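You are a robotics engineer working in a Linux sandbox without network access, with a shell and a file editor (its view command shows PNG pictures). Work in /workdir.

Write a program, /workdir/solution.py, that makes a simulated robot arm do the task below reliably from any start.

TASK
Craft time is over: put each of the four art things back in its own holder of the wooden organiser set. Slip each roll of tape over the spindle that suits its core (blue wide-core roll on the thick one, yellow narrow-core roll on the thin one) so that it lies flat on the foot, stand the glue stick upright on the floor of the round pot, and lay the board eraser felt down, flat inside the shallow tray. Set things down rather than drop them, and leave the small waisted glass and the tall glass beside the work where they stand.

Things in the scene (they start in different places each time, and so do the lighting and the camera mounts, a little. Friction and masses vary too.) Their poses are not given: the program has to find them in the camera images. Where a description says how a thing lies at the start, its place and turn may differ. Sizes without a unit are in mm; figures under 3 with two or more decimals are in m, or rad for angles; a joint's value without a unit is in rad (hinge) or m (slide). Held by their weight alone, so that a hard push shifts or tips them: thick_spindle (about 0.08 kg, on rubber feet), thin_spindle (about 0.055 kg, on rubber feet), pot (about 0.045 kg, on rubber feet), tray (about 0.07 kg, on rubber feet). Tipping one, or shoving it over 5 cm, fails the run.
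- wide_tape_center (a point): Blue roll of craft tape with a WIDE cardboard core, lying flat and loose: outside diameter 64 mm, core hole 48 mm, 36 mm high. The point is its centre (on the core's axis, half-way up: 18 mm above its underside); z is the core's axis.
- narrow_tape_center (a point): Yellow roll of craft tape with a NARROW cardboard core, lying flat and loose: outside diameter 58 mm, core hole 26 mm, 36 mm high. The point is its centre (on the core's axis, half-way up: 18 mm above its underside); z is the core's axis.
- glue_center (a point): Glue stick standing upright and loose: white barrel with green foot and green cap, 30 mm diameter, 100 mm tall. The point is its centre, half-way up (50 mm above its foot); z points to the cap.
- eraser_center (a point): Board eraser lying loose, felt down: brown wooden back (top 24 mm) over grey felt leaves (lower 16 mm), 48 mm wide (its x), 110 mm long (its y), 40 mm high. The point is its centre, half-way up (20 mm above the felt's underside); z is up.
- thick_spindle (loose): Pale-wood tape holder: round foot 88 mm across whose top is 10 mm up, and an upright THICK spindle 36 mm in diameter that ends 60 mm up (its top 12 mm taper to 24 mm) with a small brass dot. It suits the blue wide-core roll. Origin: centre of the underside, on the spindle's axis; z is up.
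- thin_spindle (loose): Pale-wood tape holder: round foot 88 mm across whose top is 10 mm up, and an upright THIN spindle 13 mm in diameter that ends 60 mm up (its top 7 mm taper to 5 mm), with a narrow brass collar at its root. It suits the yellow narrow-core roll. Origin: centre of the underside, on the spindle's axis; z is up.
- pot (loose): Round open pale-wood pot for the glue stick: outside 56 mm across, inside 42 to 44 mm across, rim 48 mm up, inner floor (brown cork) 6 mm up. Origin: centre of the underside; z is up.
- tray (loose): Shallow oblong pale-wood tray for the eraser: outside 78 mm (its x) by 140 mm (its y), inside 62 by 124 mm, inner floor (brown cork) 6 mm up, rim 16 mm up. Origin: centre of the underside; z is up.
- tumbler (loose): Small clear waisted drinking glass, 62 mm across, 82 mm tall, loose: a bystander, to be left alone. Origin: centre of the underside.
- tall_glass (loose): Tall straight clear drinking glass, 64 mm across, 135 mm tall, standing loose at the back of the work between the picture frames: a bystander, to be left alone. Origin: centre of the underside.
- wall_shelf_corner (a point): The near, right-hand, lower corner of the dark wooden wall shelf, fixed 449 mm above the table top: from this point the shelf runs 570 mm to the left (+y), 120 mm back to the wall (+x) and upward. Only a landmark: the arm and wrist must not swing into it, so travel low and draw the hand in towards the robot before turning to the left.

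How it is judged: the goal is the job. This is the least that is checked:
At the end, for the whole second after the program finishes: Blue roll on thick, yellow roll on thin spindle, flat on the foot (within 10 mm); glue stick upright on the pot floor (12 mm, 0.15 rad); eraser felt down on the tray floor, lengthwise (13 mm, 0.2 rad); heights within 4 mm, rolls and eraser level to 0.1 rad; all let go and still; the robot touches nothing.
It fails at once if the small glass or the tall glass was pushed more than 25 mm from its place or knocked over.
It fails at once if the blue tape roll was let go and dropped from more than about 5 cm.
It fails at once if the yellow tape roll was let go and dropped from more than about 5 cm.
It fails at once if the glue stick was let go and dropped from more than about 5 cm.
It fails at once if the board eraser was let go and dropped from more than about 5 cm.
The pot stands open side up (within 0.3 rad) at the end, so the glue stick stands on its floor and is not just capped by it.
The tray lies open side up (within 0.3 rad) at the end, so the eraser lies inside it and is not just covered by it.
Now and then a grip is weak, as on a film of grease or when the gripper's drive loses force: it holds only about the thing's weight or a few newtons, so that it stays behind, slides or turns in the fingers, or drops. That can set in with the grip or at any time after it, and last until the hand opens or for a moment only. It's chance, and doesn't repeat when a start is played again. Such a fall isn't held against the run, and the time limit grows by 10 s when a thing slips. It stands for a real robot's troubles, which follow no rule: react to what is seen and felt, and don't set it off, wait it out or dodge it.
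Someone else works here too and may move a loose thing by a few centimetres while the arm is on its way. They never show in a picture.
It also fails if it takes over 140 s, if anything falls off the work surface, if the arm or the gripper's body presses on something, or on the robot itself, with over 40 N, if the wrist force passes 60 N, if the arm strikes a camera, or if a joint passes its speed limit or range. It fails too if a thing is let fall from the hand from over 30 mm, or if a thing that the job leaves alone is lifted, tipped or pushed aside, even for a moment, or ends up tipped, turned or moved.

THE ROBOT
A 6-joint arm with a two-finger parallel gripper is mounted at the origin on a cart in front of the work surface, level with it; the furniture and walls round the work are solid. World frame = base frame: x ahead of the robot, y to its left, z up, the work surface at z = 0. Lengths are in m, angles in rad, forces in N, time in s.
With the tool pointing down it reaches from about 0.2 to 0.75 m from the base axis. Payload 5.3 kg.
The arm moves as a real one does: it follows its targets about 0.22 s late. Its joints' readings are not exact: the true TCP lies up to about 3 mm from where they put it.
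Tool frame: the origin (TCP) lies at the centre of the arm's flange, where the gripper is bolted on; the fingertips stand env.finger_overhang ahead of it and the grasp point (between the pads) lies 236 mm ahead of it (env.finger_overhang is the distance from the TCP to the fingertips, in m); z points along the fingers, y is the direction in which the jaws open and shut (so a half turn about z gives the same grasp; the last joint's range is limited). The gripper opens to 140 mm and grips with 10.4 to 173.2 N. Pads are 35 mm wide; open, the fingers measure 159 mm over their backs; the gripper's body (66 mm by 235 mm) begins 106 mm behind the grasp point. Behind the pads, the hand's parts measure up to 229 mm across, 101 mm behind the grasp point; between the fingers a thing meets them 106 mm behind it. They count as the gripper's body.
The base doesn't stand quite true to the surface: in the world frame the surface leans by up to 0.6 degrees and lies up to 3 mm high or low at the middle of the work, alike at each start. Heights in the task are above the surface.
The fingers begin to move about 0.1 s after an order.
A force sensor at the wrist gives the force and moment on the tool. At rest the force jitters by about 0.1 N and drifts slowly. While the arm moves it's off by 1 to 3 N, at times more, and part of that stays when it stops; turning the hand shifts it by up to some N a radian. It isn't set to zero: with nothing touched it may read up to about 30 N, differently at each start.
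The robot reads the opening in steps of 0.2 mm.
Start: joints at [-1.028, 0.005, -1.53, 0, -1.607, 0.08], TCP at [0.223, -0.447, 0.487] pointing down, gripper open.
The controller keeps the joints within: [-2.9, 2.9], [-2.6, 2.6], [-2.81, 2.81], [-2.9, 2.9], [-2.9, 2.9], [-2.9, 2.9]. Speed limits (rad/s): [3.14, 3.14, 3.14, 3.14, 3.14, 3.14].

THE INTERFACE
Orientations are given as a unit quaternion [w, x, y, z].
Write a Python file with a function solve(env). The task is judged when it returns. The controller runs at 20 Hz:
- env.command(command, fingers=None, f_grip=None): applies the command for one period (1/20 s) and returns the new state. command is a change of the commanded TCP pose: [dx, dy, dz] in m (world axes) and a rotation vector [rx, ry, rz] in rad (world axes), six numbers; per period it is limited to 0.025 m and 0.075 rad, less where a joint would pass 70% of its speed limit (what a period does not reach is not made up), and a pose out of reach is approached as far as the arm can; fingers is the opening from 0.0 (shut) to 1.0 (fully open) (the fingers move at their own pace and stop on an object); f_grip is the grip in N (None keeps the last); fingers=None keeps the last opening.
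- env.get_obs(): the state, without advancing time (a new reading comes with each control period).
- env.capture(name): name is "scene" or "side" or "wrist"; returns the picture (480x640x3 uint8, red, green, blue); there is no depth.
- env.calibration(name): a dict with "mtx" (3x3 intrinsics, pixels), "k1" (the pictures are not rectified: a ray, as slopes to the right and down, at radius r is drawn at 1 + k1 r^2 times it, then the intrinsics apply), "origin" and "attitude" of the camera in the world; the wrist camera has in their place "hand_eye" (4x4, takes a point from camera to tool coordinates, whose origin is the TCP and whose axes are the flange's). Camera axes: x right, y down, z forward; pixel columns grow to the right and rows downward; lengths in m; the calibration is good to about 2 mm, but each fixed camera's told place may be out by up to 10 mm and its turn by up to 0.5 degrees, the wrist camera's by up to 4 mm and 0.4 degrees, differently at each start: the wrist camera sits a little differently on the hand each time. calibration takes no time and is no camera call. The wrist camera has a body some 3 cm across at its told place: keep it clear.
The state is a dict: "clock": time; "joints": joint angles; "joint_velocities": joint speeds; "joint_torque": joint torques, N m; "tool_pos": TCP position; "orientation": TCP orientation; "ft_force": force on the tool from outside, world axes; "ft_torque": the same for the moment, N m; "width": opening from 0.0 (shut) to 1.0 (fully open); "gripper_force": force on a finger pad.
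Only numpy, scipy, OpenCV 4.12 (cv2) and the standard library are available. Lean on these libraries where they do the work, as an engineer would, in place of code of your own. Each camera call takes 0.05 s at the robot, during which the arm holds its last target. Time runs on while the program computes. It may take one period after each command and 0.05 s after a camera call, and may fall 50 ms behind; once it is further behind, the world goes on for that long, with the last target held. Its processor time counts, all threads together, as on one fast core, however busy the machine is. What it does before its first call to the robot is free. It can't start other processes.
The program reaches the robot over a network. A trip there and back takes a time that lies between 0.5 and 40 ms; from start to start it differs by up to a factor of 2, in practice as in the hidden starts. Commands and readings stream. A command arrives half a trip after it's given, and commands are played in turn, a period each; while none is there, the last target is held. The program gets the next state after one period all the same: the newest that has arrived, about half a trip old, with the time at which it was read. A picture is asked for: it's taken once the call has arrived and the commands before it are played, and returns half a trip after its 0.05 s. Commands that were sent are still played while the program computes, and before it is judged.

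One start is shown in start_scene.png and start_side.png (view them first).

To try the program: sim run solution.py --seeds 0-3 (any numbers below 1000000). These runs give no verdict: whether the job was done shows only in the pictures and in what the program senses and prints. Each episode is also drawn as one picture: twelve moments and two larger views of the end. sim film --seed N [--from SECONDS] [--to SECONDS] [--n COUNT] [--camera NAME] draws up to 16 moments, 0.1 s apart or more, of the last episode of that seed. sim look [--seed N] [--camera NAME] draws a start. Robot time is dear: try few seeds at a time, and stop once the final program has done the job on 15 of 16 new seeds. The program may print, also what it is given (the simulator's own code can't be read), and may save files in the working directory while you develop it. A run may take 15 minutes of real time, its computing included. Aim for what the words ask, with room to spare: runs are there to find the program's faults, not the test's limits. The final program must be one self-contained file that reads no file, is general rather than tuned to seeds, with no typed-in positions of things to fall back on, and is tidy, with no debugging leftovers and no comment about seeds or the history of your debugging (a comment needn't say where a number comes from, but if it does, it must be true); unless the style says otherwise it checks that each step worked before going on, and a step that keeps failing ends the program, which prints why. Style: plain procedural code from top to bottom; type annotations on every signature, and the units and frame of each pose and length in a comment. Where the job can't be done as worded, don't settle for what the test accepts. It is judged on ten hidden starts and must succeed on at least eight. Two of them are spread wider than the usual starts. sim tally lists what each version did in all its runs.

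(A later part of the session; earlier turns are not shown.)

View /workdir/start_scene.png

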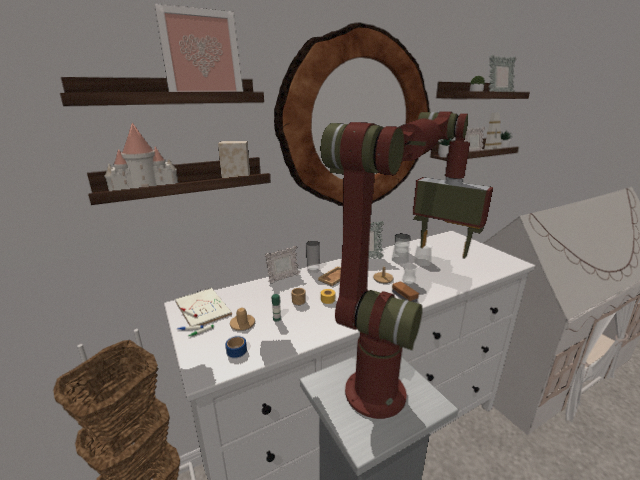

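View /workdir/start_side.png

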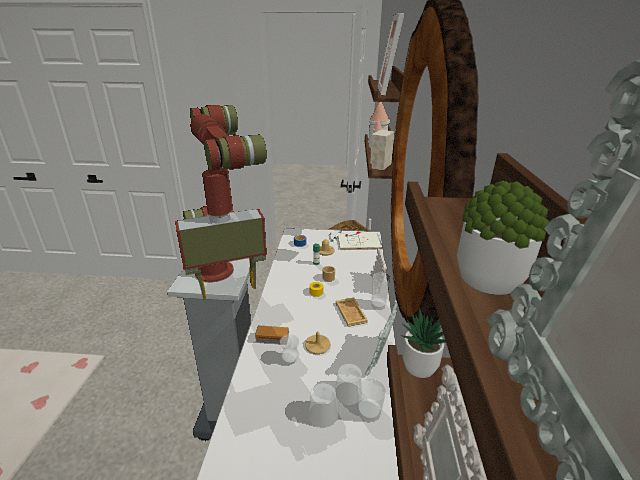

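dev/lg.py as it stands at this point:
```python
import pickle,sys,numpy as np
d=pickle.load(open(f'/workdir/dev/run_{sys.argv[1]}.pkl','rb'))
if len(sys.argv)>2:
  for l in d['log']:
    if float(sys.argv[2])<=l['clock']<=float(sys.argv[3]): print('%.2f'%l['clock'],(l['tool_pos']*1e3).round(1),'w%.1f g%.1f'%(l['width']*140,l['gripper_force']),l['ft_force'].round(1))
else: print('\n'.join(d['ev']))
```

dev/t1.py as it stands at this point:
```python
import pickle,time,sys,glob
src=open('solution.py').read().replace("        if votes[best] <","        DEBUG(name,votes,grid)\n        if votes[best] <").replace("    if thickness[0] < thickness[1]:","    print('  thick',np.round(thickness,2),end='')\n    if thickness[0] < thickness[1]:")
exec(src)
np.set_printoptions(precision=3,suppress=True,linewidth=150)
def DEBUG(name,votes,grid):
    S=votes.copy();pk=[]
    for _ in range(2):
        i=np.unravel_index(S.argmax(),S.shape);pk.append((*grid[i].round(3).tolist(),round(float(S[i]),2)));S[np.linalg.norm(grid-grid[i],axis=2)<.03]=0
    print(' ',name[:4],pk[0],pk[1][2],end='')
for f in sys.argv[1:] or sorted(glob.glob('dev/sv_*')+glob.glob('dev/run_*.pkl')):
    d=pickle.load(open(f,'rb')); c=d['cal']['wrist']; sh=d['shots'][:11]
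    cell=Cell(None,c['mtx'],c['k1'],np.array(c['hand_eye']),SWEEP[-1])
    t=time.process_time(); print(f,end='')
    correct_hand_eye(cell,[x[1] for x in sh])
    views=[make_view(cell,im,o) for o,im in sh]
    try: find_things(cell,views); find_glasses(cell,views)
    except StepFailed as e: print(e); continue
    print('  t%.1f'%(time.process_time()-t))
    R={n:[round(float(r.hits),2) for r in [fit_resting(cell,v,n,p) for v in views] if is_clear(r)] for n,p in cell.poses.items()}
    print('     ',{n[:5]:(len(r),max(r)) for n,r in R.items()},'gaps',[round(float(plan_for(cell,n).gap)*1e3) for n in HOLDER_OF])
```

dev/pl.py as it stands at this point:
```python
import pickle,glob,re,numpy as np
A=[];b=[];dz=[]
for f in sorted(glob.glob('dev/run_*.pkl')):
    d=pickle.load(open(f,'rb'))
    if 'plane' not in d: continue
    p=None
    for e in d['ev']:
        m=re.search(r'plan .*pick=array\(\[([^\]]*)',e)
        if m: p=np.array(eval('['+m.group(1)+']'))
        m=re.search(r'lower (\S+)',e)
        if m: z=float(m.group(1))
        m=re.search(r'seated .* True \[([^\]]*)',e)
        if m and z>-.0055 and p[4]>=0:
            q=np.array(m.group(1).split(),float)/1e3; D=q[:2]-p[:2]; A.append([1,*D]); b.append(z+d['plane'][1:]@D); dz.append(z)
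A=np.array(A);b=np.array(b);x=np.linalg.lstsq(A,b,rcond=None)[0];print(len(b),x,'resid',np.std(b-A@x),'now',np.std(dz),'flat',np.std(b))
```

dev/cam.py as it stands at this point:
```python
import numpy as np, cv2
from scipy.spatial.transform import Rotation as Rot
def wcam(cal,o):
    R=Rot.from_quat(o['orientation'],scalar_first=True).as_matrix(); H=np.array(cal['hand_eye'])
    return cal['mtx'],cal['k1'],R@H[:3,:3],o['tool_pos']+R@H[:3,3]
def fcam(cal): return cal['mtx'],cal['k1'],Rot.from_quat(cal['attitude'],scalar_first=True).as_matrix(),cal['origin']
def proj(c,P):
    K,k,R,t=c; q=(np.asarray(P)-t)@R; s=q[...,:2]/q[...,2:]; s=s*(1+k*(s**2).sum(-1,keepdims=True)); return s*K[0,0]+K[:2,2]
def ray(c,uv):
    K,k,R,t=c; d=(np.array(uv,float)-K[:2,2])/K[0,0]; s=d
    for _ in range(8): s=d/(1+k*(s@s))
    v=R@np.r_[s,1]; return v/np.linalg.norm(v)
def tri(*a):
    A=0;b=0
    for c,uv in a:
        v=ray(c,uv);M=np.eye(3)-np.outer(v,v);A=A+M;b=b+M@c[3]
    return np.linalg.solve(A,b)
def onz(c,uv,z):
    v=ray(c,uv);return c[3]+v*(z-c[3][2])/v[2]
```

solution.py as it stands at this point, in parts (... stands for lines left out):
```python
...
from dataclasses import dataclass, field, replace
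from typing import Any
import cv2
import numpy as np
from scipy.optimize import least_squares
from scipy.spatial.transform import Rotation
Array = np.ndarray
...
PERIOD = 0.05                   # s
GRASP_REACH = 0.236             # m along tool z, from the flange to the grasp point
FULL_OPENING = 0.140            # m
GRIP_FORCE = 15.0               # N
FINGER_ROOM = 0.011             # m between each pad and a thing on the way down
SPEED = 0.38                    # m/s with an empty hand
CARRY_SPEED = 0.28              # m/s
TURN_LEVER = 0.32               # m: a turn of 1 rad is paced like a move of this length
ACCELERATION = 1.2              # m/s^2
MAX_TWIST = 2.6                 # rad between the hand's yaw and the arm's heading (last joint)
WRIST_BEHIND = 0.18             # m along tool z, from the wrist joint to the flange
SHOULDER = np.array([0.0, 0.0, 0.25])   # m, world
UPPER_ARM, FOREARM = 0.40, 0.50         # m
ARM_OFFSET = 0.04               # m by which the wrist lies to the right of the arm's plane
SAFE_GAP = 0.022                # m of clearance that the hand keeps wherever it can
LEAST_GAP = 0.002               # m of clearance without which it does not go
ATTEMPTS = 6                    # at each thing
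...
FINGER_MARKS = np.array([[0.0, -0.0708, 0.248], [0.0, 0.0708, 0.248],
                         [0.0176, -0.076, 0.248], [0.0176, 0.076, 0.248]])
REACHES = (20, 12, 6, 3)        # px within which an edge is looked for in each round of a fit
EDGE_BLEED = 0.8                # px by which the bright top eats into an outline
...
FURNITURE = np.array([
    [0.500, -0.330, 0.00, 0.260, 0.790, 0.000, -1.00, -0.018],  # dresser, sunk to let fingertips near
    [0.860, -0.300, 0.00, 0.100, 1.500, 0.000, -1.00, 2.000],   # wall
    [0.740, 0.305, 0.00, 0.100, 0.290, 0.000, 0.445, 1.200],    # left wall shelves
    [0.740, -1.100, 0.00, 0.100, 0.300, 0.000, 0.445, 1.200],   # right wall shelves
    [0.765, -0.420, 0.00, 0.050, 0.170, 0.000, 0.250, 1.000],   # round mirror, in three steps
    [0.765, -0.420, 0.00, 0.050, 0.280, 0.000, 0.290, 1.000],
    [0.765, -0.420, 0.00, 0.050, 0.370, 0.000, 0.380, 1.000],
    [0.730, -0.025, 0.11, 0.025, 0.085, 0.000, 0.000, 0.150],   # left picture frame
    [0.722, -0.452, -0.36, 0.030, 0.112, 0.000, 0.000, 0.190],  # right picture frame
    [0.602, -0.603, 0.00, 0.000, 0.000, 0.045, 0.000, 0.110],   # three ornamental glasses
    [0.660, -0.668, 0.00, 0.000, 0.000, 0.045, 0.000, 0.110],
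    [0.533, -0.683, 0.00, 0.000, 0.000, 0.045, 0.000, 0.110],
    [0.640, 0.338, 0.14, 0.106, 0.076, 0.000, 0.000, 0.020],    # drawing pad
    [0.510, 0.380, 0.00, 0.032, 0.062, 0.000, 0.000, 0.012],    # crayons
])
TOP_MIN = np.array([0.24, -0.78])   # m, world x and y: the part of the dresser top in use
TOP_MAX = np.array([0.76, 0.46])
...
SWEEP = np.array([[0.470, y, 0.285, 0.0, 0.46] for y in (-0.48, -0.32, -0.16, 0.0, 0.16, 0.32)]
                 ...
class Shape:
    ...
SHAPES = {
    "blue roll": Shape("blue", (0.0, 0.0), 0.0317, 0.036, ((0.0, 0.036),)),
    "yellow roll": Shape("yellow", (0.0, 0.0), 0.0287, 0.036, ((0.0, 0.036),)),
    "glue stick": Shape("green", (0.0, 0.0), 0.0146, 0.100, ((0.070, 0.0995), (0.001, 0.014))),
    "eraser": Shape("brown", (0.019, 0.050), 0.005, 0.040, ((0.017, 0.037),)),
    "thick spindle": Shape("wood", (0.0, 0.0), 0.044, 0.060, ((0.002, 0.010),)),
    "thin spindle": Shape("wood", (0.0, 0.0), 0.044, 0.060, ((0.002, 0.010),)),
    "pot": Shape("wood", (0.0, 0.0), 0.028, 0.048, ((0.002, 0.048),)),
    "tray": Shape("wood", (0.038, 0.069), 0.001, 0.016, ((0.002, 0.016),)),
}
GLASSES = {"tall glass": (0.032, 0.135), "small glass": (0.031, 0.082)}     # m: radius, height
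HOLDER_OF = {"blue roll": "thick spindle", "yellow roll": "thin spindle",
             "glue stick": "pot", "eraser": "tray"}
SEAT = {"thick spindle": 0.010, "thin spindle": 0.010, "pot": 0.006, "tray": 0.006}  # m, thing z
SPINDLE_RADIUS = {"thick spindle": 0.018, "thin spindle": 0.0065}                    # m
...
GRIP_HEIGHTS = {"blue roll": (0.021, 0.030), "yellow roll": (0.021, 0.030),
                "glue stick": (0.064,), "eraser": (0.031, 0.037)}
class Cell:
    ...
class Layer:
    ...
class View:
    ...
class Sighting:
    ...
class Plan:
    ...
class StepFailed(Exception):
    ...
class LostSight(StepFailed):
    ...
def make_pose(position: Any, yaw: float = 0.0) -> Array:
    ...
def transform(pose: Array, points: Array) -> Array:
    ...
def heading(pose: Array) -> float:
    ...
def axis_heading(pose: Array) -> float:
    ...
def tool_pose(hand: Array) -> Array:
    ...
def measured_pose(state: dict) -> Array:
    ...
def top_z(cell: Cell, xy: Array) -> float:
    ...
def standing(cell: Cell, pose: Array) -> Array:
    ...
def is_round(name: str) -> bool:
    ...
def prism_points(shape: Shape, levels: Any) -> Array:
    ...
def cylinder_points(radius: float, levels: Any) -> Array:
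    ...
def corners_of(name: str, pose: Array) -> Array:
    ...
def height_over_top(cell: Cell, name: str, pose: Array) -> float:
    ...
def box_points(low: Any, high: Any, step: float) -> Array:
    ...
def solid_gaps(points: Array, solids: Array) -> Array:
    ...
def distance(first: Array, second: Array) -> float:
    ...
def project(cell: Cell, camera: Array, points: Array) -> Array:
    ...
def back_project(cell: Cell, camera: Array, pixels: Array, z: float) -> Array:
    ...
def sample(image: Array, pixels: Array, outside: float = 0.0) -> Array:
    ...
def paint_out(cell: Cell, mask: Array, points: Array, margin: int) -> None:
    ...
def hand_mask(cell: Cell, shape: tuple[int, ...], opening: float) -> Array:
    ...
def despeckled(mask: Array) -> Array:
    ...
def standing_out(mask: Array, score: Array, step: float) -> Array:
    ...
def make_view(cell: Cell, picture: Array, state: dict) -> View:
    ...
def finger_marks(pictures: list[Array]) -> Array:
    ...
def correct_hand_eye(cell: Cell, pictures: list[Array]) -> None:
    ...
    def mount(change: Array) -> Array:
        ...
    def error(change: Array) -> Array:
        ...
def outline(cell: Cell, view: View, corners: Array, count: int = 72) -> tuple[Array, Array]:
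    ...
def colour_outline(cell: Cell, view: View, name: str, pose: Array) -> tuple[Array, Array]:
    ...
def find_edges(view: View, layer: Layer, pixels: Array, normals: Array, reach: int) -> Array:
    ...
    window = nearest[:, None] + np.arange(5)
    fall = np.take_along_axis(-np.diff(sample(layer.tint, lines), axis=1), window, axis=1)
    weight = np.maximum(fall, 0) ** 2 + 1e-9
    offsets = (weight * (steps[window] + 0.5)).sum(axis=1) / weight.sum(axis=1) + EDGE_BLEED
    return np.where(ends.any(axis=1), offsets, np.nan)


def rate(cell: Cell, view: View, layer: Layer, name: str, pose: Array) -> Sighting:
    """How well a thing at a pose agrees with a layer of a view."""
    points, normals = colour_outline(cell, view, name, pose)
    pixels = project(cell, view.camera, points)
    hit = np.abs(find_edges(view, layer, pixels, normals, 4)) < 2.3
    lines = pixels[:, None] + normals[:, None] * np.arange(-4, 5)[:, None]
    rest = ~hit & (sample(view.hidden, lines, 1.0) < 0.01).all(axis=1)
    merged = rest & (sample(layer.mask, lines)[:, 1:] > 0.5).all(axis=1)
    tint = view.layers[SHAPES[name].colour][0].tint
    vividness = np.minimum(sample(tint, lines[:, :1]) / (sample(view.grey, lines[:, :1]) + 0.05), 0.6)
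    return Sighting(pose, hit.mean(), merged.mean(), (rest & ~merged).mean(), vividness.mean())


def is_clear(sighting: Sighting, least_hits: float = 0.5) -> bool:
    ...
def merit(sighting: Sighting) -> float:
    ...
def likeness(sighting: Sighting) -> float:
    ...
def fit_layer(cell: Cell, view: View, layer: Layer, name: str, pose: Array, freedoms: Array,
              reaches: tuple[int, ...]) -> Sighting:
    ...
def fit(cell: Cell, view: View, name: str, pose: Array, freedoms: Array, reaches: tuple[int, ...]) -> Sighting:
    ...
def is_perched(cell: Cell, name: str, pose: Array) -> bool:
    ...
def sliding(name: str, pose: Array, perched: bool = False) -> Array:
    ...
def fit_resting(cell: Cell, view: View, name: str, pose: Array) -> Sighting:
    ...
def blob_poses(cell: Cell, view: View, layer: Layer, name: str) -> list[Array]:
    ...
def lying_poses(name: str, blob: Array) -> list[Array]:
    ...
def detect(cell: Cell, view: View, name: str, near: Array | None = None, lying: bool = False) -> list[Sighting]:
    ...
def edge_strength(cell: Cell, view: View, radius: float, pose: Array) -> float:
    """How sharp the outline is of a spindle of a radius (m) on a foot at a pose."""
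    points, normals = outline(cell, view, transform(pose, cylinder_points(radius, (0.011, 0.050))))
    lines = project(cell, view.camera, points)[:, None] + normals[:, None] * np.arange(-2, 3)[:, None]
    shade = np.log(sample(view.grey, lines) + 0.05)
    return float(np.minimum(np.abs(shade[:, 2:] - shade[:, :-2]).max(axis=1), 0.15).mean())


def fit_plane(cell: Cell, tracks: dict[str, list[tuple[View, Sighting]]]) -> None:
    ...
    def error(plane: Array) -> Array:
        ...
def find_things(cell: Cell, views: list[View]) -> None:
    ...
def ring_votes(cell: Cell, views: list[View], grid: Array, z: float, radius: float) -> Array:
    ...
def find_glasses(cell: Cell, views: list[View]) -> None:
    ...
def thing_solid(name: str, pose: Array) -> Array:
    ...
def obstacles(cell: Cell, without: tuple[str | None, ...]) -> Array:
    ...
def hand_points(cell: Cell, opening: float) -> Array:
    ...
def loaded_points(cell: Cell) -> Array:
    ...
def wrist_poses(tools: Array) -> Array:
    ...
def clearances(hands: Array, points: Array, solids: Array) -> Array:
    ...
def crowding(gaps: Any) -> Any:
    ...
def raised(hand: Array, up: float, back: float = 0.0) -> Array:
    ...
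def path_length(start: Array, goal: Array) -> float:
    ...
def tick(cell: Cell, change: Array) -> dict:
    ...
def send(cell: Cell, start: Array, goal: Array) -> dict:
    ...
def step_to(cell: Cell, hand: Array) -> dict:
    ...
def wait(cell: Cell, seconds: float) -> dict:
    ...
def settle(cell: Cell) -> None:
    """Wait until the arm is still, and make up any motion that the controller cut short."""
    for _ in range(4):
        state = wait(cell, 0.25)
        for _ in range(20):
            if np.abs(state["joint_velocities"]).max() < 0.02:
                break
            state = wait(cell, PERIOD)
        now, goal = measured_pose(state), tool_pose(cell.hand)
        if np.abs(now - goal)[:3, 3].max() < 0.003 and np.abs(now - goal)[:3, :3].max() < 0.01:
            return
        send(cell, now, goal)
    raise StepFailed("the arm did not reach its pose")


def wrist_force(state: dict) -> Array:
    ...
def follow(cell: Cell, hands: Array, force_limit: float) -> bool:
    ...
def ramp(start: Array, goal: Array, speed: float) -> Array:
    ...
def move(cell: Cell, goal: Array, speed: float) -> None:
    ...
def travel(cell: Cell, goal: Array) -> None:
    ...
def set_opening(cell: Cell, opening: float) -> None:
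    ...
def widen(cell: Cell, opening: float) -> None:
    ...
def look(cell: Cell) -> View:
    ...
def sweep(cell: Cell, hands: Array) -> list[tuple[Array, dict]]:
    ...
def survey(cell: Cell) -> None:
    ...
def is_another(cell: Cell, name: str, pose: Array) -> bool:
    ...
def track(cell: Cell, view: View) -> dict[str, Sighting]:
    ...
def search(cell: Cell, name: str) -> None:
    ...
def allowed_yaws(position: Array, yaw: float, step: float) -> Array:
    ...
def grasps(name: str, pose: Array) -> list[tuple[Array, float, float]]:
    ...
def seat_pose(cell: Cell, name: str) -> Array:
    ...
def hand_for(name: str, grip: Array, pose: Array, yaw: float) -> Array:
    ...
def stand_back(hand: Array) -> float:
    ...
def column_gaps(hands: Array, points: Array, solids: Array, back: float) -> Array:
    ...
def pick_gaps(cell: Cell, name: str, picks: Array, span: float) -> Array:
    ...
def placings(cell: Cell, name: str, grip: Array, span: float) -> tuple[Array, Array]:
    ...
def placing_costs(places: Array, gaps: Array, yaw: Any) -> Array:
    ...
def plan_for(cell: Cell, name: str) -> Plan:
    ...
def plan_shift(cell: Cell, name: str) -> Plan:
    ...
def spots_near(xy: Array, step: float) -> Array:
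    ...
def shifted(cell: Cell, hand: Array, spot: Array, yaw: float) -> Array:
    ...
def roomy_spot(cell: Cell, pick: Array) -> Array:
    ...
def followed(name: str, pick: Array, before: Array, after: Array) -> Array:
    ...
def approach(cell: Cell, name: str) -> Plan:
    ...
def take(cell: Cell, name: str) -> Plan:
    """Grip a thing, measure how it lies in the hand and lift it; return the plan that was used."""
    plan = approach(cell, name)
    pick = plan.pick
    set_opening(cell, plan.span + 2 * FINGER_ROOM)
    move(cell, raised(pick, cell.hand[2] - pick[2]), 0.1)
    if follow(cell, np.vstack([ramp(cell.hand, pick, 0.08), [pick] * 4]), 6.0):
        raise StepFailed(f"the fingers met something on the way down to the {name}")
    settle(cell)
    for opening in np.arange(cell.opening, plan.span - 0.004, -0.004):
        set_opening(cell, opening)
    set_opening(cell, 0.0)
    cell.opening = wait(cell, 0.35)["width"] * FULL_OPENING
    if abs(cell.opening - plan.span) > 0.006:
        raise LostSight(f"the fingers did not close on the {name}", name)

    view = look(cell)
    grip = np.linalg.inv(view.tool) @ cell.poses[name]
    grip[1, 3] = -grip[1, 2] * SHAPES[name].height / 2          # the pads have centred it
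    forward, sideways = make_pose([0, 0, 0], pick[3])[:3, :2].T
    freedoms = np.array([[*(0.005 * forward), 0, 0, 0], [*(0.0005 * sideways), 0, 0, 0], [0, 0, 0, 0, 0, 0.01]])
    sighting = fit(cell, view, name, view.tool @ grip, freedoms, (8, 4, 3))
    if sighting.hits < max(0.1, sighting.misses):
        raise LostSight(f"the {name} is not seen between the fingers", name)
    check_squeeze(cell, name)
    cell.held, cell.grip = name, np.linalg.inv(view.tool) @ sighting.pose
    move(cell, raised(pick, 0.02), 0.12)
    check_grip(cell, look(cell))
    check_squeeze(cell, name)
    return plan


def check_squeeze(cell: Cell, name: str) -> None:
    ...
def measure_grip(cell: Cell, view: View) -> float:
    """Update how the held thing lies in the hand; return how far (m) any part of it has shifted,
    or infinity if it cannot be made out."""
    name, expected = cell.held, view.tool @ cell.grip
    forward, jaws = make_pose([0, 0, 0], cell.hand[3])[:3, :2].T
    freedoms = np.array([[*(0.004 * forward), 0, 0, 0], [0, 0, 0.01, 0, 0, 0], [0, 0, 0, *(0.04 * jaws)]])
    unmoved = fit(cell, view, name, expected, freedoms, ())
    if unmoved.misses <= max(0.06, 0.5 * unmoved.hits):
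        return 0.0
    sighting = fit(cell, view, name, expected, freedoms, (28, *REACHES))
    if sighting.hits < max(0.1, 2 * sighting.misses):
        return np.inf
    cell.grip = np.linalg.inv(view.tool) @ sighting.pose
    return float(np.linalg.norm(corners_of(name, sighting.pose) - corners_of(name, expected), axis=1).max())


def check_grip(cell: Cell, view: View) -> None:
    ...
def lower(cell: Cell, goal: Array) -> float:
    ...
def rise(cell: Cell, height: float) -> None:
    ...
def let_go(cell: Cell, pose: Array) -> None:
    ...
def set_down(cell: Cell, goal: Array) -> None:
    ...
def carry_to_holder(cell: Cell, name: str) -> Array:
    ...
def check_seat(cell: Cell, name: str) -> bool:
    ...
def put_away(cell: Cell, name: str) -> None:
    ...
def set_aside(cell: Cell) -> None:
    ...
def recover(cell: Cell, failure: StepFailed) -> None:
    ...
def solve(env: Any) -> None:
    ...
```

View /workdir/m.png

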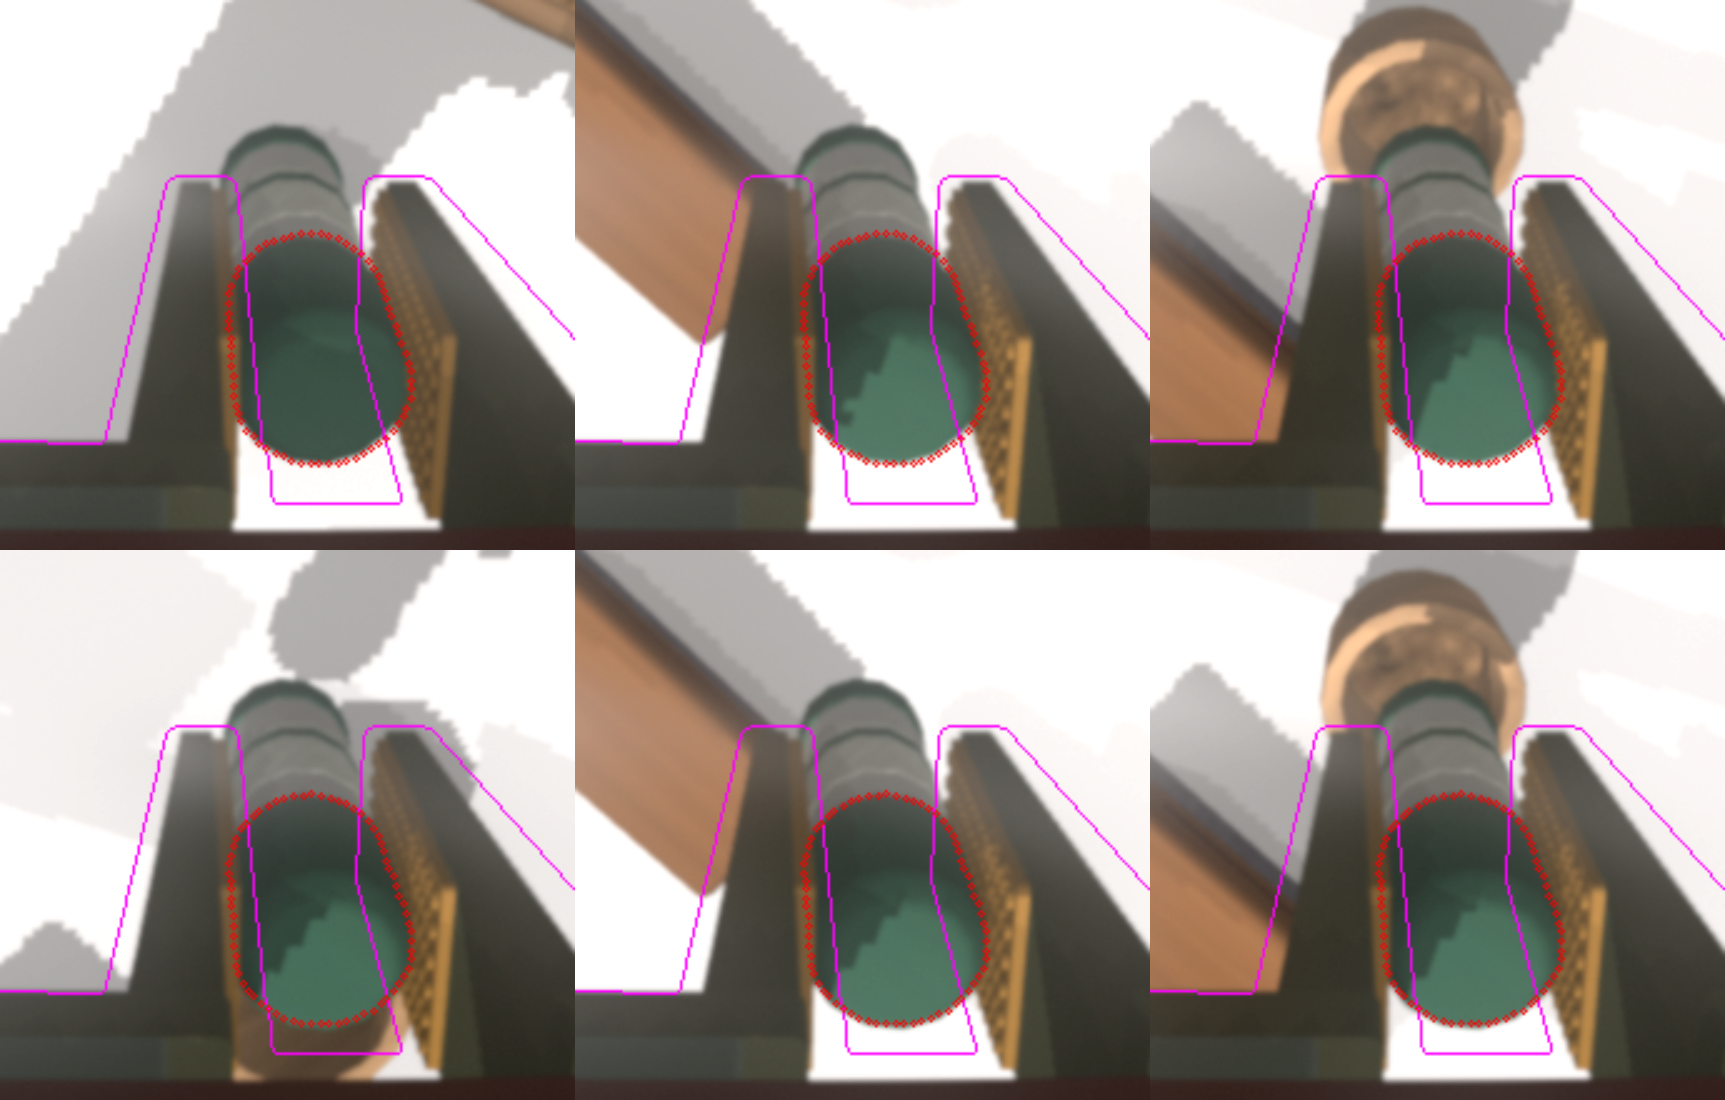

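```bash
cd /workdir && python3 dev/lg.py 106 60.5 62.6 | cut -c1-200 | tail -45; cat > dev/t7.py <<'E'
import pickle,glob
exec(open('solution.py').read())
def blank(cell,v,n,pose,th=0.12):
    points, normals = colour_outline(cell, v, n, pose)
    lines = project(cell, v.camera, points)[:, None] + normals[:, None] * np.arange(-3, 4)[:, None]
    vis=(sample(v.hidden, lines, 1.0) < 0.01).all(axis=1)
    shade=np.log(sample(v.grey,lines)+0.05); s=np.abs(shade[:,2:]-shade[:,:-2]).max(1)
    return (s[vis]<th).mean()
R={}
for f in sorted(glob.glob('dev/run_*.pkl')):
    d=pickle.load(open(f,'rb'))
    if 'grips' not in d: continue
    c=d['cal']['wrist']; cell=Cell(None,c['mtx'],c['k1'],d['he'],None,d['plane'])
    for i,(n,G) in d['grips'].items():
        o,im=d['shots'][i]; v=make_view(cell,im,o); p=v.tool@G; r=fit(cell,v,n,p,np.eye(6),())
        b=blank(cell,v,n,p)
        if r.misses>0.3*r.hits: print(f,i,n,'%.2f/%.2f/%.2f blank %.2f'%(r.hits,r.merged,r.misses,b))
        row=[b]
        for sh in ([0,0,.006],[0,0,.012],[0,0,-.006],[.004,0,0],[-.004,0,0]):
            q=v.tool@make_pose(sh)@G; row.append(blank(cell,v,n,q))
        R.setdefault(n,[]).append(row)
np.set_printoptions(precision=2,suppress=True)
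for n,r in R.items(): print(n); print(np.percentile(r,[0,5,50,95],axis=0))
E
python3 dev/t7.py
```

```text
60.51 [ 510.9 -325.3  321. ] w29.0 g14.9 [-1.8 -3.2  0.1]
60.56 [ 510.8 -325.3  317.9] w29.0 g14.9 [-2.  -3.4  0.2]
60.61 [ 510.8 -325.3  315.4] w29.0 g14.9 [-1.9 -3.2 -0.2]
60.66 [ 510.8 -325.3  313.6] w29.0 g14.9 [-2.4 -3.1  0.2]
60.71 [ 510.8 -325.3  312.3] w29.0 g14.9 [-1.9 -3.2  0. ]
60.76 [ 510.8 -325.3  311.4] w29.0 g14.9 [-1.9 -3.1  0.5]
60.81 [ 510.8 -325.3  310.7] w29.0 g14.9 [-1.5 -3.2  0.2]
60.86 [ 510.9 -325.3  310.1] w29.0 g14.9 [-1.8 -2.8  0.2]
60.91 [ 510.9 -325.3  309.5] w29.0 g14.9 [-1.7 -3.1  0.8]
60.96 [ 510.9 -325.3  309. ] w29.0 g14.9 [-1.8 -3.2  0.5]
61.01 [ 510.9 -325.3  308.5] w29.0 g14.9 [-1.8 -3.3  0.5]
61.06 [ 510.9 -325.3  308.1] w29.0 g14.9 [-1.8 -3.2  0.4]
61.11 [ 510.9 -325.3  307.6] w29.0 g14.9 [-1.8 -3.   0.2]
61.16 [ 510.8 -325.3  307.1] w29.0 g14.9 [-1.6 -3.2  0.1]
61.21 [ 510.8 -325.3  306.7] w29.0 g14.9 [-1.6 -3.2  0.3]
61.26 [ 510.8 -325.3  306.2] w29.0 g14.9 [-2.  -3.1  0.4]
61.31 [ 510.8 -325.3  305.7] w29.0 g14.9 [-2.  -3.3  0.2]
61.36 [ 510.8 -325.3  305.3] w29.0 g14.9 [-1.9 -3.2  0.3]
61.41 [ 510.8 -325.3  304.8] w29.0 g14.9 [-1.9 -3.4  0.4]
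61.46 [ 510.8 -325.3  304.4] w29.0 g14.9 [-2.  -2.8  0.6]
61.51 [ 510.8 -325.3  304. ] w29.0 g14.9 [-2.1 -3.   0.5]
61.56 [ 510.8 -325.3  303.5] w29.0 g14.9 [-2.  -3.   0.3]
61.61 [ 510.8 -325.3  303.1] w29.0 g14.9 [-1.8 -3.2  0.4]
61.66 [ 510.8 -325.3  302.6] w29.0 g14.9 [-1.8 -3.1  0.3]
61.71 [ 510.8 -325.3  302.2] w29.0 g14.9 [-2.2 -3.2  3.6]
61.76 [ 510.9 -325.4  302.2] w29.0 g14.9 [-2.1 -2.2  6.1]
61.81 [ 511.  -325.4  302.1] w28.8 g14.9 [-2.3 -1.8  8.2]
61.86 [ 511.  -325.4  302.1] w28.8 g14.9 [-2.5 -2.   8.5]
61.91 [ 511.  -325.4  302.1] w28.8 g14.9 [-2.4 -1.7  8.4]
61.96 [ 511.  -325.4  302.1] w28.8 g14.9 [-2.3 -1.8  8.7]
62.01 [ 511.  -325.4  302.1] w28.8 g14.9 [-2.4 -1.8  8.4]
62.06 [ 511.  -325.4  302.1] w28.8 g14.9 [-2.4 -2.   8.2]
62.11 [ 511.  -325.4  302.1] w28.8 g14.9 [-2.5 -1.7  8.4]
62.16 [ 510.9 -325.4  302. ] w33.5 g0.0 [-1.9 -3.2  0.4]
62.21 [ 510.9 -325.4  302. ] w37.7 g0.0 [-2.4 -2.9  0.4]
62.26 [ 510.9 -325.4  302. ] w39.1 g0.0 [-1.9 -3.1  0.6]
62.31 [ 510.9 -325.4  302. ] w39.6 g0.0 [-2.  -3.3  0.8]
62.36 [ 510.9 -325.4  302. ] w39.8 g0.0 [-2.  -3.3  0.9]
62.41 [ 510.9 -325.4  302. ] w40.0 g0.0 [-2.  -3.   0.7]
62.46 [ 510.9 -325.4  302. ] w40.0 g0.0 [-1.9 -2.7  0.7]
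62.51 [ 510.9 -325.4  302. ] w40.0 g0.0 [-2.1 -3.1  0.7]
62.56 [ 510.9 -325.4  302. ] w40.0 g0.0 [-2.2 -3.2  0.6]
dev/run_0.pkl 16 yellow roll 0.31/0.01/0.29 blank 0.81
dev/run_0.pkl 21 yellow roll 0.07/0.21/0.29 blank 0.88
dev/run_103.pkl 37 eraser 0.24/0.08/0.10 blank 0.10
dev/run_106.pkl 19 blue roll 0.44/0.00/0.18 blank 0.00
dev/run_106.pkl 26 glue stick 0.21/0.00/0.14 blank 0.00
dev/run_106.pkl 30 glue stick 0.25/0.00/0.10 blank 0.00
dev/run_106.pkl 32 glue stick 0.25/0.00/0.10 blank 0.00
dev/run_9.pkl 27 glue stick 0.38/0.00/0.13 blank 0.25
dev/run_9.pkl 29 glue stick 0.40/0.00/0.15 blank 0.00
yellow roll
[[0.   0.43 0.49 0.34 0.48 0.43]
 [0.   0.47 0.64 0.4  0.62 0.59]
 [0.05 0.66 0.87 0.51 0.83 0.86]
 [0.51 0.84 0.96 0.93 0.98 0.97]]
blue roll
[[0.   0.09 0.02 0.3  0.11 0.49]
 [0.   0.12 0.21 0.32 0.33 0.54]
 [0.   0.25 0.37 0.5  0.57 0.68]
 [0.07 0.51 0.68 0.59 0.9  0.9 ]]
glue stick
[[0.   0.23 0.37 0.   0.46 0.09]
 [0.   0.38 0.48 0.31 0.48 0.5 ]
 [0.   0.8  0.85 0.77 0.82 0.97]
 [0.18 1.   1.   0.95 1.   1.  ]]
eraser
[[0.   0.   0.02 0.   0.04 0.03]
 [0.   0.   0.34 0.   0.14 0.04]
 [0.   0.48 0.52 0.51 0.54 0.54]
 [0.44 0.87 0.96 0.85 1.   0.95]]
```

```bash
cd /workdir && python3 dev/lg.py 106 | grep -E "^ *(3[89]|4[0-9]|5[0-9])\..*(track|survey)" | cut -c1-260;python3 dev/lg.py 106 | grep survey | cut -c1-300; python3 dev/lg.py 106 48.0 49.2 | tail -24 | sed -n '1~3p'; echo;  python3 dev/lg.py 106 53.6 56.4 | tail -56| sed -n '1~3p'; echo; python3 dev/lg.py 106 40.5 42.4 | tail -38| sed -n '1~3p'
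```

```text
 38.7 #21 track {'glue stick': '[481.6 -80.1  -0.9] h1.00 g0.00 m0.00', 'thin spindle': '[449.  189.7  -1.6] h0.61 g0.00 m0.00', 'pot': '[ 509.9 -327.2   -0.3] h0.57 g0.00 m0.00', 'tray': '[579.1 -89.5  -1.4] h1.00 g0.00 m0.00'}
 39.5 #22 track {'glue stick': '[482.1 -80.5  -0.9] h0.97 g0.00 m0.03', 'thin spindle': '[449.1 189.1  -1.6] h0.44 g0.00 m0.00', 'tray': '[579.4 -89.9  -1.4] h1.00 g0.00 m0.00'}
 44.9 #25 track {'eraser': '[ 410.2 -288.2    0. ] h0.76 g0.00 m0.00', 'thick spindle': '[ 540.9 -475.7    0.1] h0.75 g0.11 m0.14', 'pot': '[ 509.1 -326.4   -0.3] h1.00 g0.00 m0.00'}
 51.1 #27 track {'glue stick': '[ 568.8 -306.    -0.7] h1.00 g0.00 m0.00', 'thick spindle': '[ 540.2 -476.7    0.1] h0.40 g0.10 m0.07', 'pot': '[ 508.7 -326.9   -0.3] h0.81 g0.00 m0.19', 'tray': '[577.7 -89.5  -1.4] h0.86 g0.00 m0.00'}
 52.3 #28 track {'glue stick': '[ 568.9 -306.    -0.7] h1.00 g0.00 m0.00', 'pot': '[ 508.8 -326.8   -0.3] h0.78 g0.00 m0.22', 'tray': '[577.5 -90.   -1.4] h0.71 g0.00 m0.00'}
 58.3 #31 track {'eraser': '[ 410.4 -287.8    0. ] h0.76 g0.00 m0.00', 'thick spindle': '[ 541.2 -475.7    0.1] h0.75 g0.11 m0.14', 'pot': '[ 509.3 -326.1   -0.3] h1.00 g0.00 m0.00'}
 59.4 #32 track {'eraser': '[ 409.9 -288.6    0. ] h0.47 g0.00 m0.00', 'thick spindle': '[ 540.6 -476.3    0.1] h0.72 g0.17 m0.11', 'pot': '[ 508.3 -326.9   -0.3] h0.61 g0.00 m0.00', 'tray': '[578.1 -89.2  -1.4] h0.56 g0.00 m0.00'}
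 15.4 #10 survey [ 0.0012 -0.0049 -0.003 ] [array([ 0.7163, -0.18  ]), array([ 0.435 , -0.5088])] {'blue roll': array([ 0.567, -0.258]), 'yellow roll': array([0.386, 0.34 ]), 'glue stick': array([ 0.48 , -0.083]), 'eraser': array([ 0.413, -0.286]), 'thick spindle': array([ 0.541, -0.476]), 'thin spi
48.02 [ 569.7 -306.6  303.9] w29.2 g15.0 [-1.7 -3.4  0.5]
48.17 [ 569.7 -306.6  302.5] w29.2 g15.0 [-2.2 -3.3  0.3]
48.32 [ 569.7 -306.6  301.2] w29.2 g15.0 [-1.6 -3.1  0.5]
48.47 [ 569.7 -306.7  300.6] w29.2 g15.0 [-3.8 -2.  10. ]
48.62 [ 569.8 -306.7  300.6] w29.2 g15.0 [-4.  -1.8 11.6]
48.77 [ 569.8 -306.7  300.6] w29.2 g15.0 [-4.1 -1.6 12.1]
48.92 [ 569.7 -306.7  300.4] w37.9 g0.0 [-2.2 -3.1 -0.5]
49.07 [ 569.8 -306.7  300.5] w40.0 g0.0 [-1.6 -3.5  1.6]

53.61 [ 569.4 -305.8  301.2] w51.2 g0.0 [-1.8 -3.3 -0.1]
53.76 [ 569.4 -305.8  297.4] w51.2 g0.0 [-1.8 -3.   0.5]
53.91 [ 569.4 -305.8  296.6] w51.2 g0.0 [-1.9 -3.1  0.8]
54.06 [ 569.4 -305.8  296.3] w51.2 g0.0 [-1.8 -3.3  0.6]
54.21 [ 569.4 -305.8  296.2] w41.9 g0.0 [-2.  -3.2  0.5]
54.36 [ 569.4 -305.8  296.2] w29.9 g0.1 [-2.2 -2.8  1. ]
54.51 [ 569.4 -305.8  296.1] w29.0 g14.9 [-1.9 -3.1  0.5]
54.66 [ 569.4 -305.8  296.1] w29.0 g14.9 [-2.  -3.   0.5]
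54.81 [ 569.4 -305.8  296.1] w29.0 g14.9 [-2.1 -3.3  0.5]
54.96 [ 569.4 -305.8  296.1] w29.0 g14.9 [-2.  -3.1  0.5]
55.11 [ 569.4 -305.8  296.1] w29.0 g14.9 [-1.9 -3.2  0.4]
55.26 [ 569.4 -305.8  296.1] w29.0 g14.9 [-2.  -3.   0.5]
55.41 [ 569.4 -305.8  296.1] w29.0 g14.9 [-2.  -3.1  0.7]
55.56 [ 569.3 -305.7  298. ] w29.0 g14.9 [-1.9 -3.2  0.4]
55.77 [ 568.7 -305.5  300.6] w29.0 g14.9 [-1.7 -3.2  0.7]
55.92 [ 567.8 -305.   302.2] w29.0 g14.9 [-2.6 -2.9 -1.1]
56.07 [ 567.8 -305.1  311.9] w29.0 g14.9 [-1.4 -3.   0.3]
56.22 [ 568.3 -305.6  319.8] w29.0 g14.9 [-1.8 -2.8  0.9]

40.50 [482.3 -80.6 322.6] w51.2 g0.0 [-1.9 -3.1  1.3]
40.65 [482.3 -80.6 311.1] w51.2 g0.0 [-1.4 -3.1  0.6]
40.80 [482.2 -80.6 302.9] w51.2 g0.0 [-2.3 -3.   0.1]
40.95 [482.2 -80.6 300.5] w51.2 g0.0 [-1.9 -3.5  0.9]
41.10 [482.3 -80.6 299.9] w51.2 g0.0 [-1.9 -3.4  0.9]
41.25 [482.2 -80.6 299.8] w49.1 g0.0 [-1.8 -3.2  0.9]
41.40 [482.2 -80.6 299.7] w37.9 g0.0 [-1.9 -3.2  1.1]
41.55 [482.2 -80.6 299.6] w29.2 g15.0 [-1.9 -3.4  0.7]
41.70 [482.2 -80.6 299.6] w29.2 g15.0 [-1.8 -3.1  0.8]
41.85 [482.2 -80.6 299.6] w29.2 g15.0 [-1.9 -3.3  0.9]
42.00 [482.2 -80.6 299.6] w29.2 g15.0 [-2.2 -3.4  0.7]
42.21 [482.2 -80.7 299.6] w29.2 g15.0 [-1.9 -3.9  2.1]
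42.36 [481.9 -80.8 299.7] w29.2 g15.0 [-0.8 -3.4 -0.7]
```

```bash
cd /workdir && python3 - <<'E'
import pickle,numpy as np
np.set_printoptions(precision=1,suppress=True,linewidth=170)
d=pickle.load(open('dev/run_106.pkl','rb'))
for i,(o,_) in enumerate(d['shots']):
    if i<11 or 20<i<38: print(i,round(o['clock'],2),np.array(o['tool_pos'])*1e3, np.abs(o['joint_velocities']).max().round(3))
L=[l for l in d['log'] if 45.8<l['clock']<53.9]
for l in L[::2]: print(round(l['clock'],2),np.array(l['tool_pos'])*1e3,np.array(l['ft_force']),np.abs(l['joint_velocities']).max().round(3))
E
```

```text
0 2.07 [ 365.3 -479.9  497.2] 0.011
1 3.33 [ 365.3 -320.9  496.8] 0.012
2 4.58 [ 365.3 -160.7  496.9] 0.013
3 5.9 [365.3  -0.6 496.9] 0.009
4 7.21 [365.2 159.2 496.8] 0.016
5 8.42 [365.3 319.  497.1] 0.008
6 9.73 [335.1 339.7 481.7] 0.009
7 11.14 [335.4 120.4 481.6] 0.01
8 12.6 [334.2 -99.7 481.3] 0.015
9 14.02 [ 335.1 -319.6  481.6] 0.009
10 15.47 [ 335.4 -540.   481.7] 0.013
21 38.73 [481.4 -83.8 405.8] 0.011
22 39.6 [481.6 -80.3 366.3] 0.009
23 42.11 [482.2 -80.6 299.6] 0.002
24 42.82 [482.1 -80.8 318. ] 0.014
25 44.98 [ 443. -345.  379.] 0.009
26 45.96 [ 508.9 -327.   373.7] 0.01
27 51.17 [ 569.2 -306.7  405.8] 0.003
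28 52.39 [ 569.  -306.2  362.7] 0.006
29 55.72 [ 569.  -305.6  300.1] 0.029
30 56.38 [ 568.2 -306.   321.7] 0.013
31 58.39 [ 442.3 -344.4  378.8] 0.009
32 59.41 [ 510.3 -325.8  372.9] 0.01
33 64.12 [ 510.7 -325.5  386. ] 0.004
34 66.97 [385.5 339.6 339.8] 0.011
35 67.83 [385.8 340.  300.2] 0.01
36 70.09 [386.1 338.6 254.6] 0.003
37 71.1 [386.5 338.9 277.1] 0.008
45.85 [ 507.8 -327.5  373.6] [-1.6 -2.7  0.3] 0.026
46.07 [ 509.3 -326.8  373.8] [-2.1 -3.5  0.2] 0.007
46.17 [ 510.  -326.6  373.8] [-2.9 -3.5  0.4] 0.041
46.27 [ 514.5 -325.2  373.9] [-3.  -3.6  0.1] 0.165
46.37 [ 525.9 -321.6  374.1] [-2.9 -3.7  0.8] 0.329
46.47 [ 542.  -316.4  374.1] [-2.3 -2.5  0.9] 0.357
46.57 [ 556.  -311.5  373.9] [-0.2 -2.8  1. ] 0.25
46.67 [ 563.9 -308.5  371.7] [-0.3 -3.1  1.3] 0.112
46.77 [ 567.2 -307.2  365.3] [-2.2 -2.9  2.6] 0.249
46.87 [ 569.8 -307.3  352. ] [-1.2 -3.2  0.8] 0.309
46.97 [ 570.  -307.1  336.5] [-1.9 -3.3 -1.1] 0.226
47.07 [ 569.8 -307.   327. ] [-2.3 -3.2 -0.6] 0.114
47.17 [ 569.7 -306.9  323.1] [-1.8 -3.1 -0.1] 0.05
47.27 [ 569.7 -306.8  321.7] [-1.7 -2.8  0.3] 0.019
47.37 [ 569.7 -306.7  321.1] [-2.  -3.3  0.5] 0.015
47.47 [ 569.7 -306.7  319.7] [-1.6 -3.6  1.3] 0.052
47.57 [ 569.7 -306.7  316. ] [-1.9 -3.2  1.2] 0.084
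47.67 [ 569.7 -306.6  311. ] [-1.8 -3.1  0. ] 0.075
47.77 [ 569.6 -306.6  307.5] [-2.1 -3.1  0.3] 0.045
47.87 [ 569.6 -306.6  305.6] [-1.9 -3.5  0.6] 0.032
47.97 [ 569.7 -306.6  304.4] [-1.7 -3.   0.6] 0.022
48.07 [ 569.7 -306.6  303.5] [-1.9 -3.5  0.7] 0.015
48.17 [ 569.7 -306.6  302.5] [-2.2 -3.3  0.3] 0.019
48.27 [ 569.7 -306.6  301.6] [-2.2 -3.3  0.4] 0.014
48.37 [ 569.7 -306.6  300.7] [-2.  -3.6  0.4] 0.013
48.47 [ 569.7 -306.7  300.6] [-3.8 -2.  10. ] 0.008
48.57 [ 569.8 -306.7  300.6] [-4.  -1.7 11.6] 0.004
48.67 [ 569.8 -306.7  300.6] [-3.8 -1.6 11.7] 0.004
48.77 [ 569.8 -306.7  300.6] [-4.1 -1.6 12.1] 0.004
48.87 [ 569.7 -306.7  300.4] [-3.2 -2.3 -1.1] 0.009
48.97 [ 569.7 -306.7  300.5] [-1.7 -3.1  1.2] 0.007
49.07 [ 569.8 -306.7  300.5] [-1.6 -3.5  1.6] 0.003
49.17 [ 569.7 -306.7  300.4] [-2.2 -3.4  0.4] 0.004
49.27 [ 569.7 -306.6  300.5] [-0.4 -4.3  0.6] 0.064
49.37 [ 569.  -306.3  303.7] [-1.9 -2.9 -1.5] 0.198
49.47 [ 569.4 -306.5  314.6] [-1.6 -3.2 -0.3] 0.243
49.57 [ 569.9 -307.   330.3] [-2.6 -3.8  1. ] 0.262
49.67 [ 570.  -307.1  346.4] [-2.3 -3.3  1.5] 0.275
49.77 [ 570.  -307.1  361.7] [-2.2 -3.   1.6] 0.238
49.87 [ 569.9 -307.   372.7] [-1.6 -2.8  2.6] 0.138
49.97 [ 569.7 -306.9  377.8] [-1.7 -3.   1.4] 0.063
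50.07 [ 569.6 -306.9  379.5] [-2.  -2.9  0.7] 0.025
50.17 [ 569.5 -306.8  380.6] [-1.9 -3.1 -0. ] 0.052
50.27 [ 569.4 -306.8  385.5] [-1.6 -2.5 -0.4] 0.154
50.37 [ 569.4 -306.8  394.9] [-2.  -2.6  1.1] 0.152
50.47 [ 569.4 -306.8  401.7] [-1.8 -3.   1.8] 0.081
50.57 [ 569.2 -306.7  404.4] [-1.9 -2.7  1.4] 0.036
50.67 [ 569.2 -306.7  405.2] [-2.1 -2.8  0.8] 0.015
50.77 [ 569.1 -306.7  405.5] [-1.9 -3.3  0.6] 0.006
50.87 [ 569.1 -306.7  405.7] [-2.1 -3.1  0.9] 0.004
50.97 [ 569.1 -306.7  405.7] [-1.6 -2.9  0.8] 0.002
51.07 [ 569.1 -306.7  405.8] [-1.9 -3.1  0.7] 0.003
51.33 [ 569.2 -306.7  405.8] [-1.8 -2.8  0.4] 0.003
51.42 [ 569.2 -306.7  405.8] [-1.8 -3.   0.9] 0.002
51.52 [ 569.  -306.6  404.6] [-2.3 -3.   3.4] 0.14
51.62 [ 569.1 -306.6  395.1] [-1.7 -3.4  1. ] 0.264
51.73 [ 568.5 -306.4  384.2] [-1.8 -3.4 -0.1] 0.203
51.83 [ 568.2 -306.2  376.4] [-1.8 -2.7  0.1] 0.106
51.92 [ 568.3 -306.3  371.7] [-1.5 -3.   0.6] 0.047
52.02 [ 568.4 -306.3  369. ] [-2.2 -3.4  0.4] 0.019
52.12 [ 568.6 -306.4  367.5] [-1.8 -3.9  1.2] 0.016
52.23 [ 568.9 -306.2  365.1] [-1.6 -3.6  0.7] 0.024
52.33 [ 569.  -306.2  363.3] [-1.7 -3.3  0.6] 0.012
52.56 [ 569.1 -306.2  362.2] [-1.5 -3.2  0.8] 0.003
52.66 [ 569.1 -306.2  362.1] [-1.7 -3.1  1. ] 0.005
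52.76 [ 569.1 -306.3  360.7] [-1.7 -3.2  1.8] 0.061
52.86 [ 569.2 -306.3  356.1] [-1.8 -3.   1.2] 0.108
52.96 [ 569.1 -306.3  349.4] [-2.  -2.9  0.7] 0.131
53.06 [ 569.2 -306.2  342.1] [-2.  -3.5  0.6] 0.141
53.16 [ 569.3 -305.9  334.5] [-1.7 -2.3  0.9] 0.146
53.26 [ 569.4 -305.8  326.8] [-2.1 -3.6  0.8] 0.145
53.36 [ 569.4 -305.8  319.1] [-1.6 -3.1  0.6] 0.145
53.46 [ 569.4 -305.8  311.4] [-1.7 -2.9  0.7] 0.145
53.56 [ 569.4 -305.8  304. ] [-1.5 -3.5 -0.2] 0.114
53.66 [ 569.3 -305.7  299.3] [-2.  -3.1  0.1] 0.058
53.76 [ 569.4 -305.8  297.4] [-1.8 -3.   0.5] 0.026
53.86 [ 569.4 -305.8  296.7] [-1.9 -3.   0.8] 0.009
```

```bash
cd /workdir && python3 - <<'E'
exec(open('dev/ed.py').read())
rep('''def rate(cell: Cell''','''def contrasts(cell: Cell, view: View, points: Array, normals: Array) -> Array:
    """The step in log brightness across an outline at each of its points (m, world); infinite
    where the hand is in the way."""
    lines = project(cell, view.camera, points)[:, None] + normals[:, None] * np.arange(-2, 3)[:, None]
    shade = np.log(sample(view.grey, lines) + 0.05)
    hidden = (sample(view.hidden, lines, 1.0) > 0.01).any(axis=1)
    return np.where(hidden, np.inf, np.abs(shade[:, 2:] - shade[:, :-2]).max(axis=1))


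def rate(cell: Cell''')
rep('''    lines = project(cell, view.camera, points)[:, None] + normals[:, None] * np.arange(-2, 3)[:, None]
    shade = np.log(sample(view.grey, lines) + 0.05)
    return float(np.minimum(np.abs(shade[:, 2:] - shade[:, :-2]).max(axis=1), 0.15).mean())
''','''    return float(np.minimum(contrasts(cell, view, points, normals), 0.15).mean())
''')
rep('''    if unmoved.misses <= max(0.06, 0.5 * unmoved.hits):
        return 0.0
''','''    edgeless = contrasts(cell, view, *colour_outline(cell, view, name, expected)) < 0.12
    if unmoved.misses <= max(0.06, 0.5 * unmoved.hits) or edgeless.mean() < 0.03:   # glare may hide the colour
        return 0.0
''')
rep('''    for _ in range(4):
        state = wait(cell, 0.25)
''','''    for _ in range(8):
        state = wait(cell, 0.25)
''')
rep('''            return
        send(cell, now, goal)
''','''            return
        if np.abs(state["joint_velocities"]).max() < 0.008:     # rad/s: no longer creeping in
            send(cell, now, goal)
''')
rep('''    cell.opening = wait(cell, 0.35)["width"] * FULL_OPENING
''','''    closed = wait(cell, 0.35)
    cell.opening = closed["width"] * FULL_OPENING
''')
rep('''    grip = np.linalg.inv(view.tool) @ cell.poses[name]
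    grip[1, 3]''','''    grip = np.linalg.inv(measured_pose(closed)) @ cell.poses[name]
    grip[1, 3]''')
save()
E
sed -i 's/^def blank(cell,v,n,pose,th=0.12):/def blank(cell,v,n,pose,th=0.12):\n    return (contrasts(cell,v,*colour_outline(cell,v,n,pose))<th).mean()/' dev/t7.py; python3 dev/t7.py; python3 dev/t1.py 2>&1 | grep thick | grep pkl | cut -c1-50
```

```text
dev/run_0.pkl 16 yellow roll 0.31/0.01/0.29 blank 0.53
dev/run_0.pkl 21 yellow roll 0.07/0.21/0.29 blank 0.51
dev/run_103.pkl 37 eraser 0.24/0.08/0.10 blank 0.07
dev/run_106.pkl 19 blue roll 0.44/0.00/0.18 blank 0.00
dev/run_106.pkl 26 glue stick 0.21/0.00/0.14 blank 0.00
dev/run_106.pkl 30 glue stick 0.25/0.00/0.10 blank 0.00
dev/run_106.pkl 32 glue stick 0.25/0.00/0.10 blank 0.00
dev/run_9.pkl 27 glue stick 0.38/0.00/0.13 blank 0.13
dev/run_9.pkl 29 glue stick 0.40/0.00/0.15 blank 0.00
yellow roll
[[0.   0.29 0.33 0.18 0.32 0.31]
 [0.   0.33 0.47 0.24 0.43 0.42]
 [0.04 0.49 0.57 0.33 0.56 0.57]
 [0.35 0.58 0.61 0.56 0.6  0.61]]
blue roll
[[0.   0.18 0.06 0.17 0.26 0.36]
 [0.   0.27 0.23 0.18 0.38 0.39]
 [0.   0.33 0.31 0.31 0.51 0.53]
 [0.04 0.44 0.51 0.5  0.61 0.6 ]]
glue stick
[[0.   0.17 0.17 0.01 0.17 0.06]
 [0.   0.19 0.22 0.17 0.21 0.22]
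 [0.   0.33 0.35 0.31 0.33 0.35]
 [0.13 0.42 0.45 0.39 0.42 0.42]]
eraser
[[0.   0.   0.06 0.   0.06 0.01]
 [0.   0.   0.15 0.08 0.12 0.01]
 [0.   0.35 0.35 0.35 0.39 0.39]
 [0.31 0.67 0.72 0.65 0.72 0.69]]
dev/run_0.pkl  thick [-0.09  0.07]  tall (0.635, -
dev/run_1.pkl  thick [ 0.06 -0.08]  tall (0.709, -
dev/run_10.pkl  thick [-0.1   0.08]  tall (0.639, 
dev/run_100.pkl  thick [ 0.08 -0.11]  tall (0.711,
dev/run_101.pkl  thick [ 0.09 -0.11]  tall (0.675,
dev/run_102.pkl  thick [-0.1   0.06]  tall (0.704,
dev/run_103.pkl  thick [-0.12  0.09]  tall (0.719,
dev/run_104.pkl  thick [-0.11  0.09]  tall (0.682,
dev/run_105.pkl  thick [-0.12  0.06]  tall (0.714,
dev/run_106.pkl  thick [-0.09  0.07]  tall (0.716,
dev/run_107.pkl  thick [ 0.1 -0.1]  tall (0.682, -
dev/run_2.pkl  thick [ 0.08 -0.11]  tall (0.715, -
dev/run_3.pkl  thick [-0.11  0.05]  tall (0.691, -
dev/run_4.pkl  thick [-0.1   0.08]  tall (0.628, -
dev/run_5.pkl  thick [-0.11  0.08]  tall (0.719, -
dev/run_6.pkl  thick [-0.11  0.07]  tall (0.685, -
dev/run_7.pkl  thick [ 0.07 -0.12]  tall (0.704, -
dev/run_8.pkl  thick [-0.11  0.07]  tall (0.722, -
dev/run_9.pkl  thick [-0.09  0.04]  tall (0.715, -
dev/sv_10.pkl  thick [ 0.08 -0.09]  tall (0.639, -
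dev/sv_11.pkl  thick [-0.11  0.07]  tall (0.714, -
dev/sv_16.pkl  thick [-0.12  0.09]  tall (0.698, -
dev/sv_20.pkl  thick [-0.07  0.07]  tall (0.714, -
dev/sv_23.pkl  thick [ 0.06 -0.07]  tall (0.645, -
dev/sv_25.pkl  thick [-0.07  0.06]  tall (0.716, -
```

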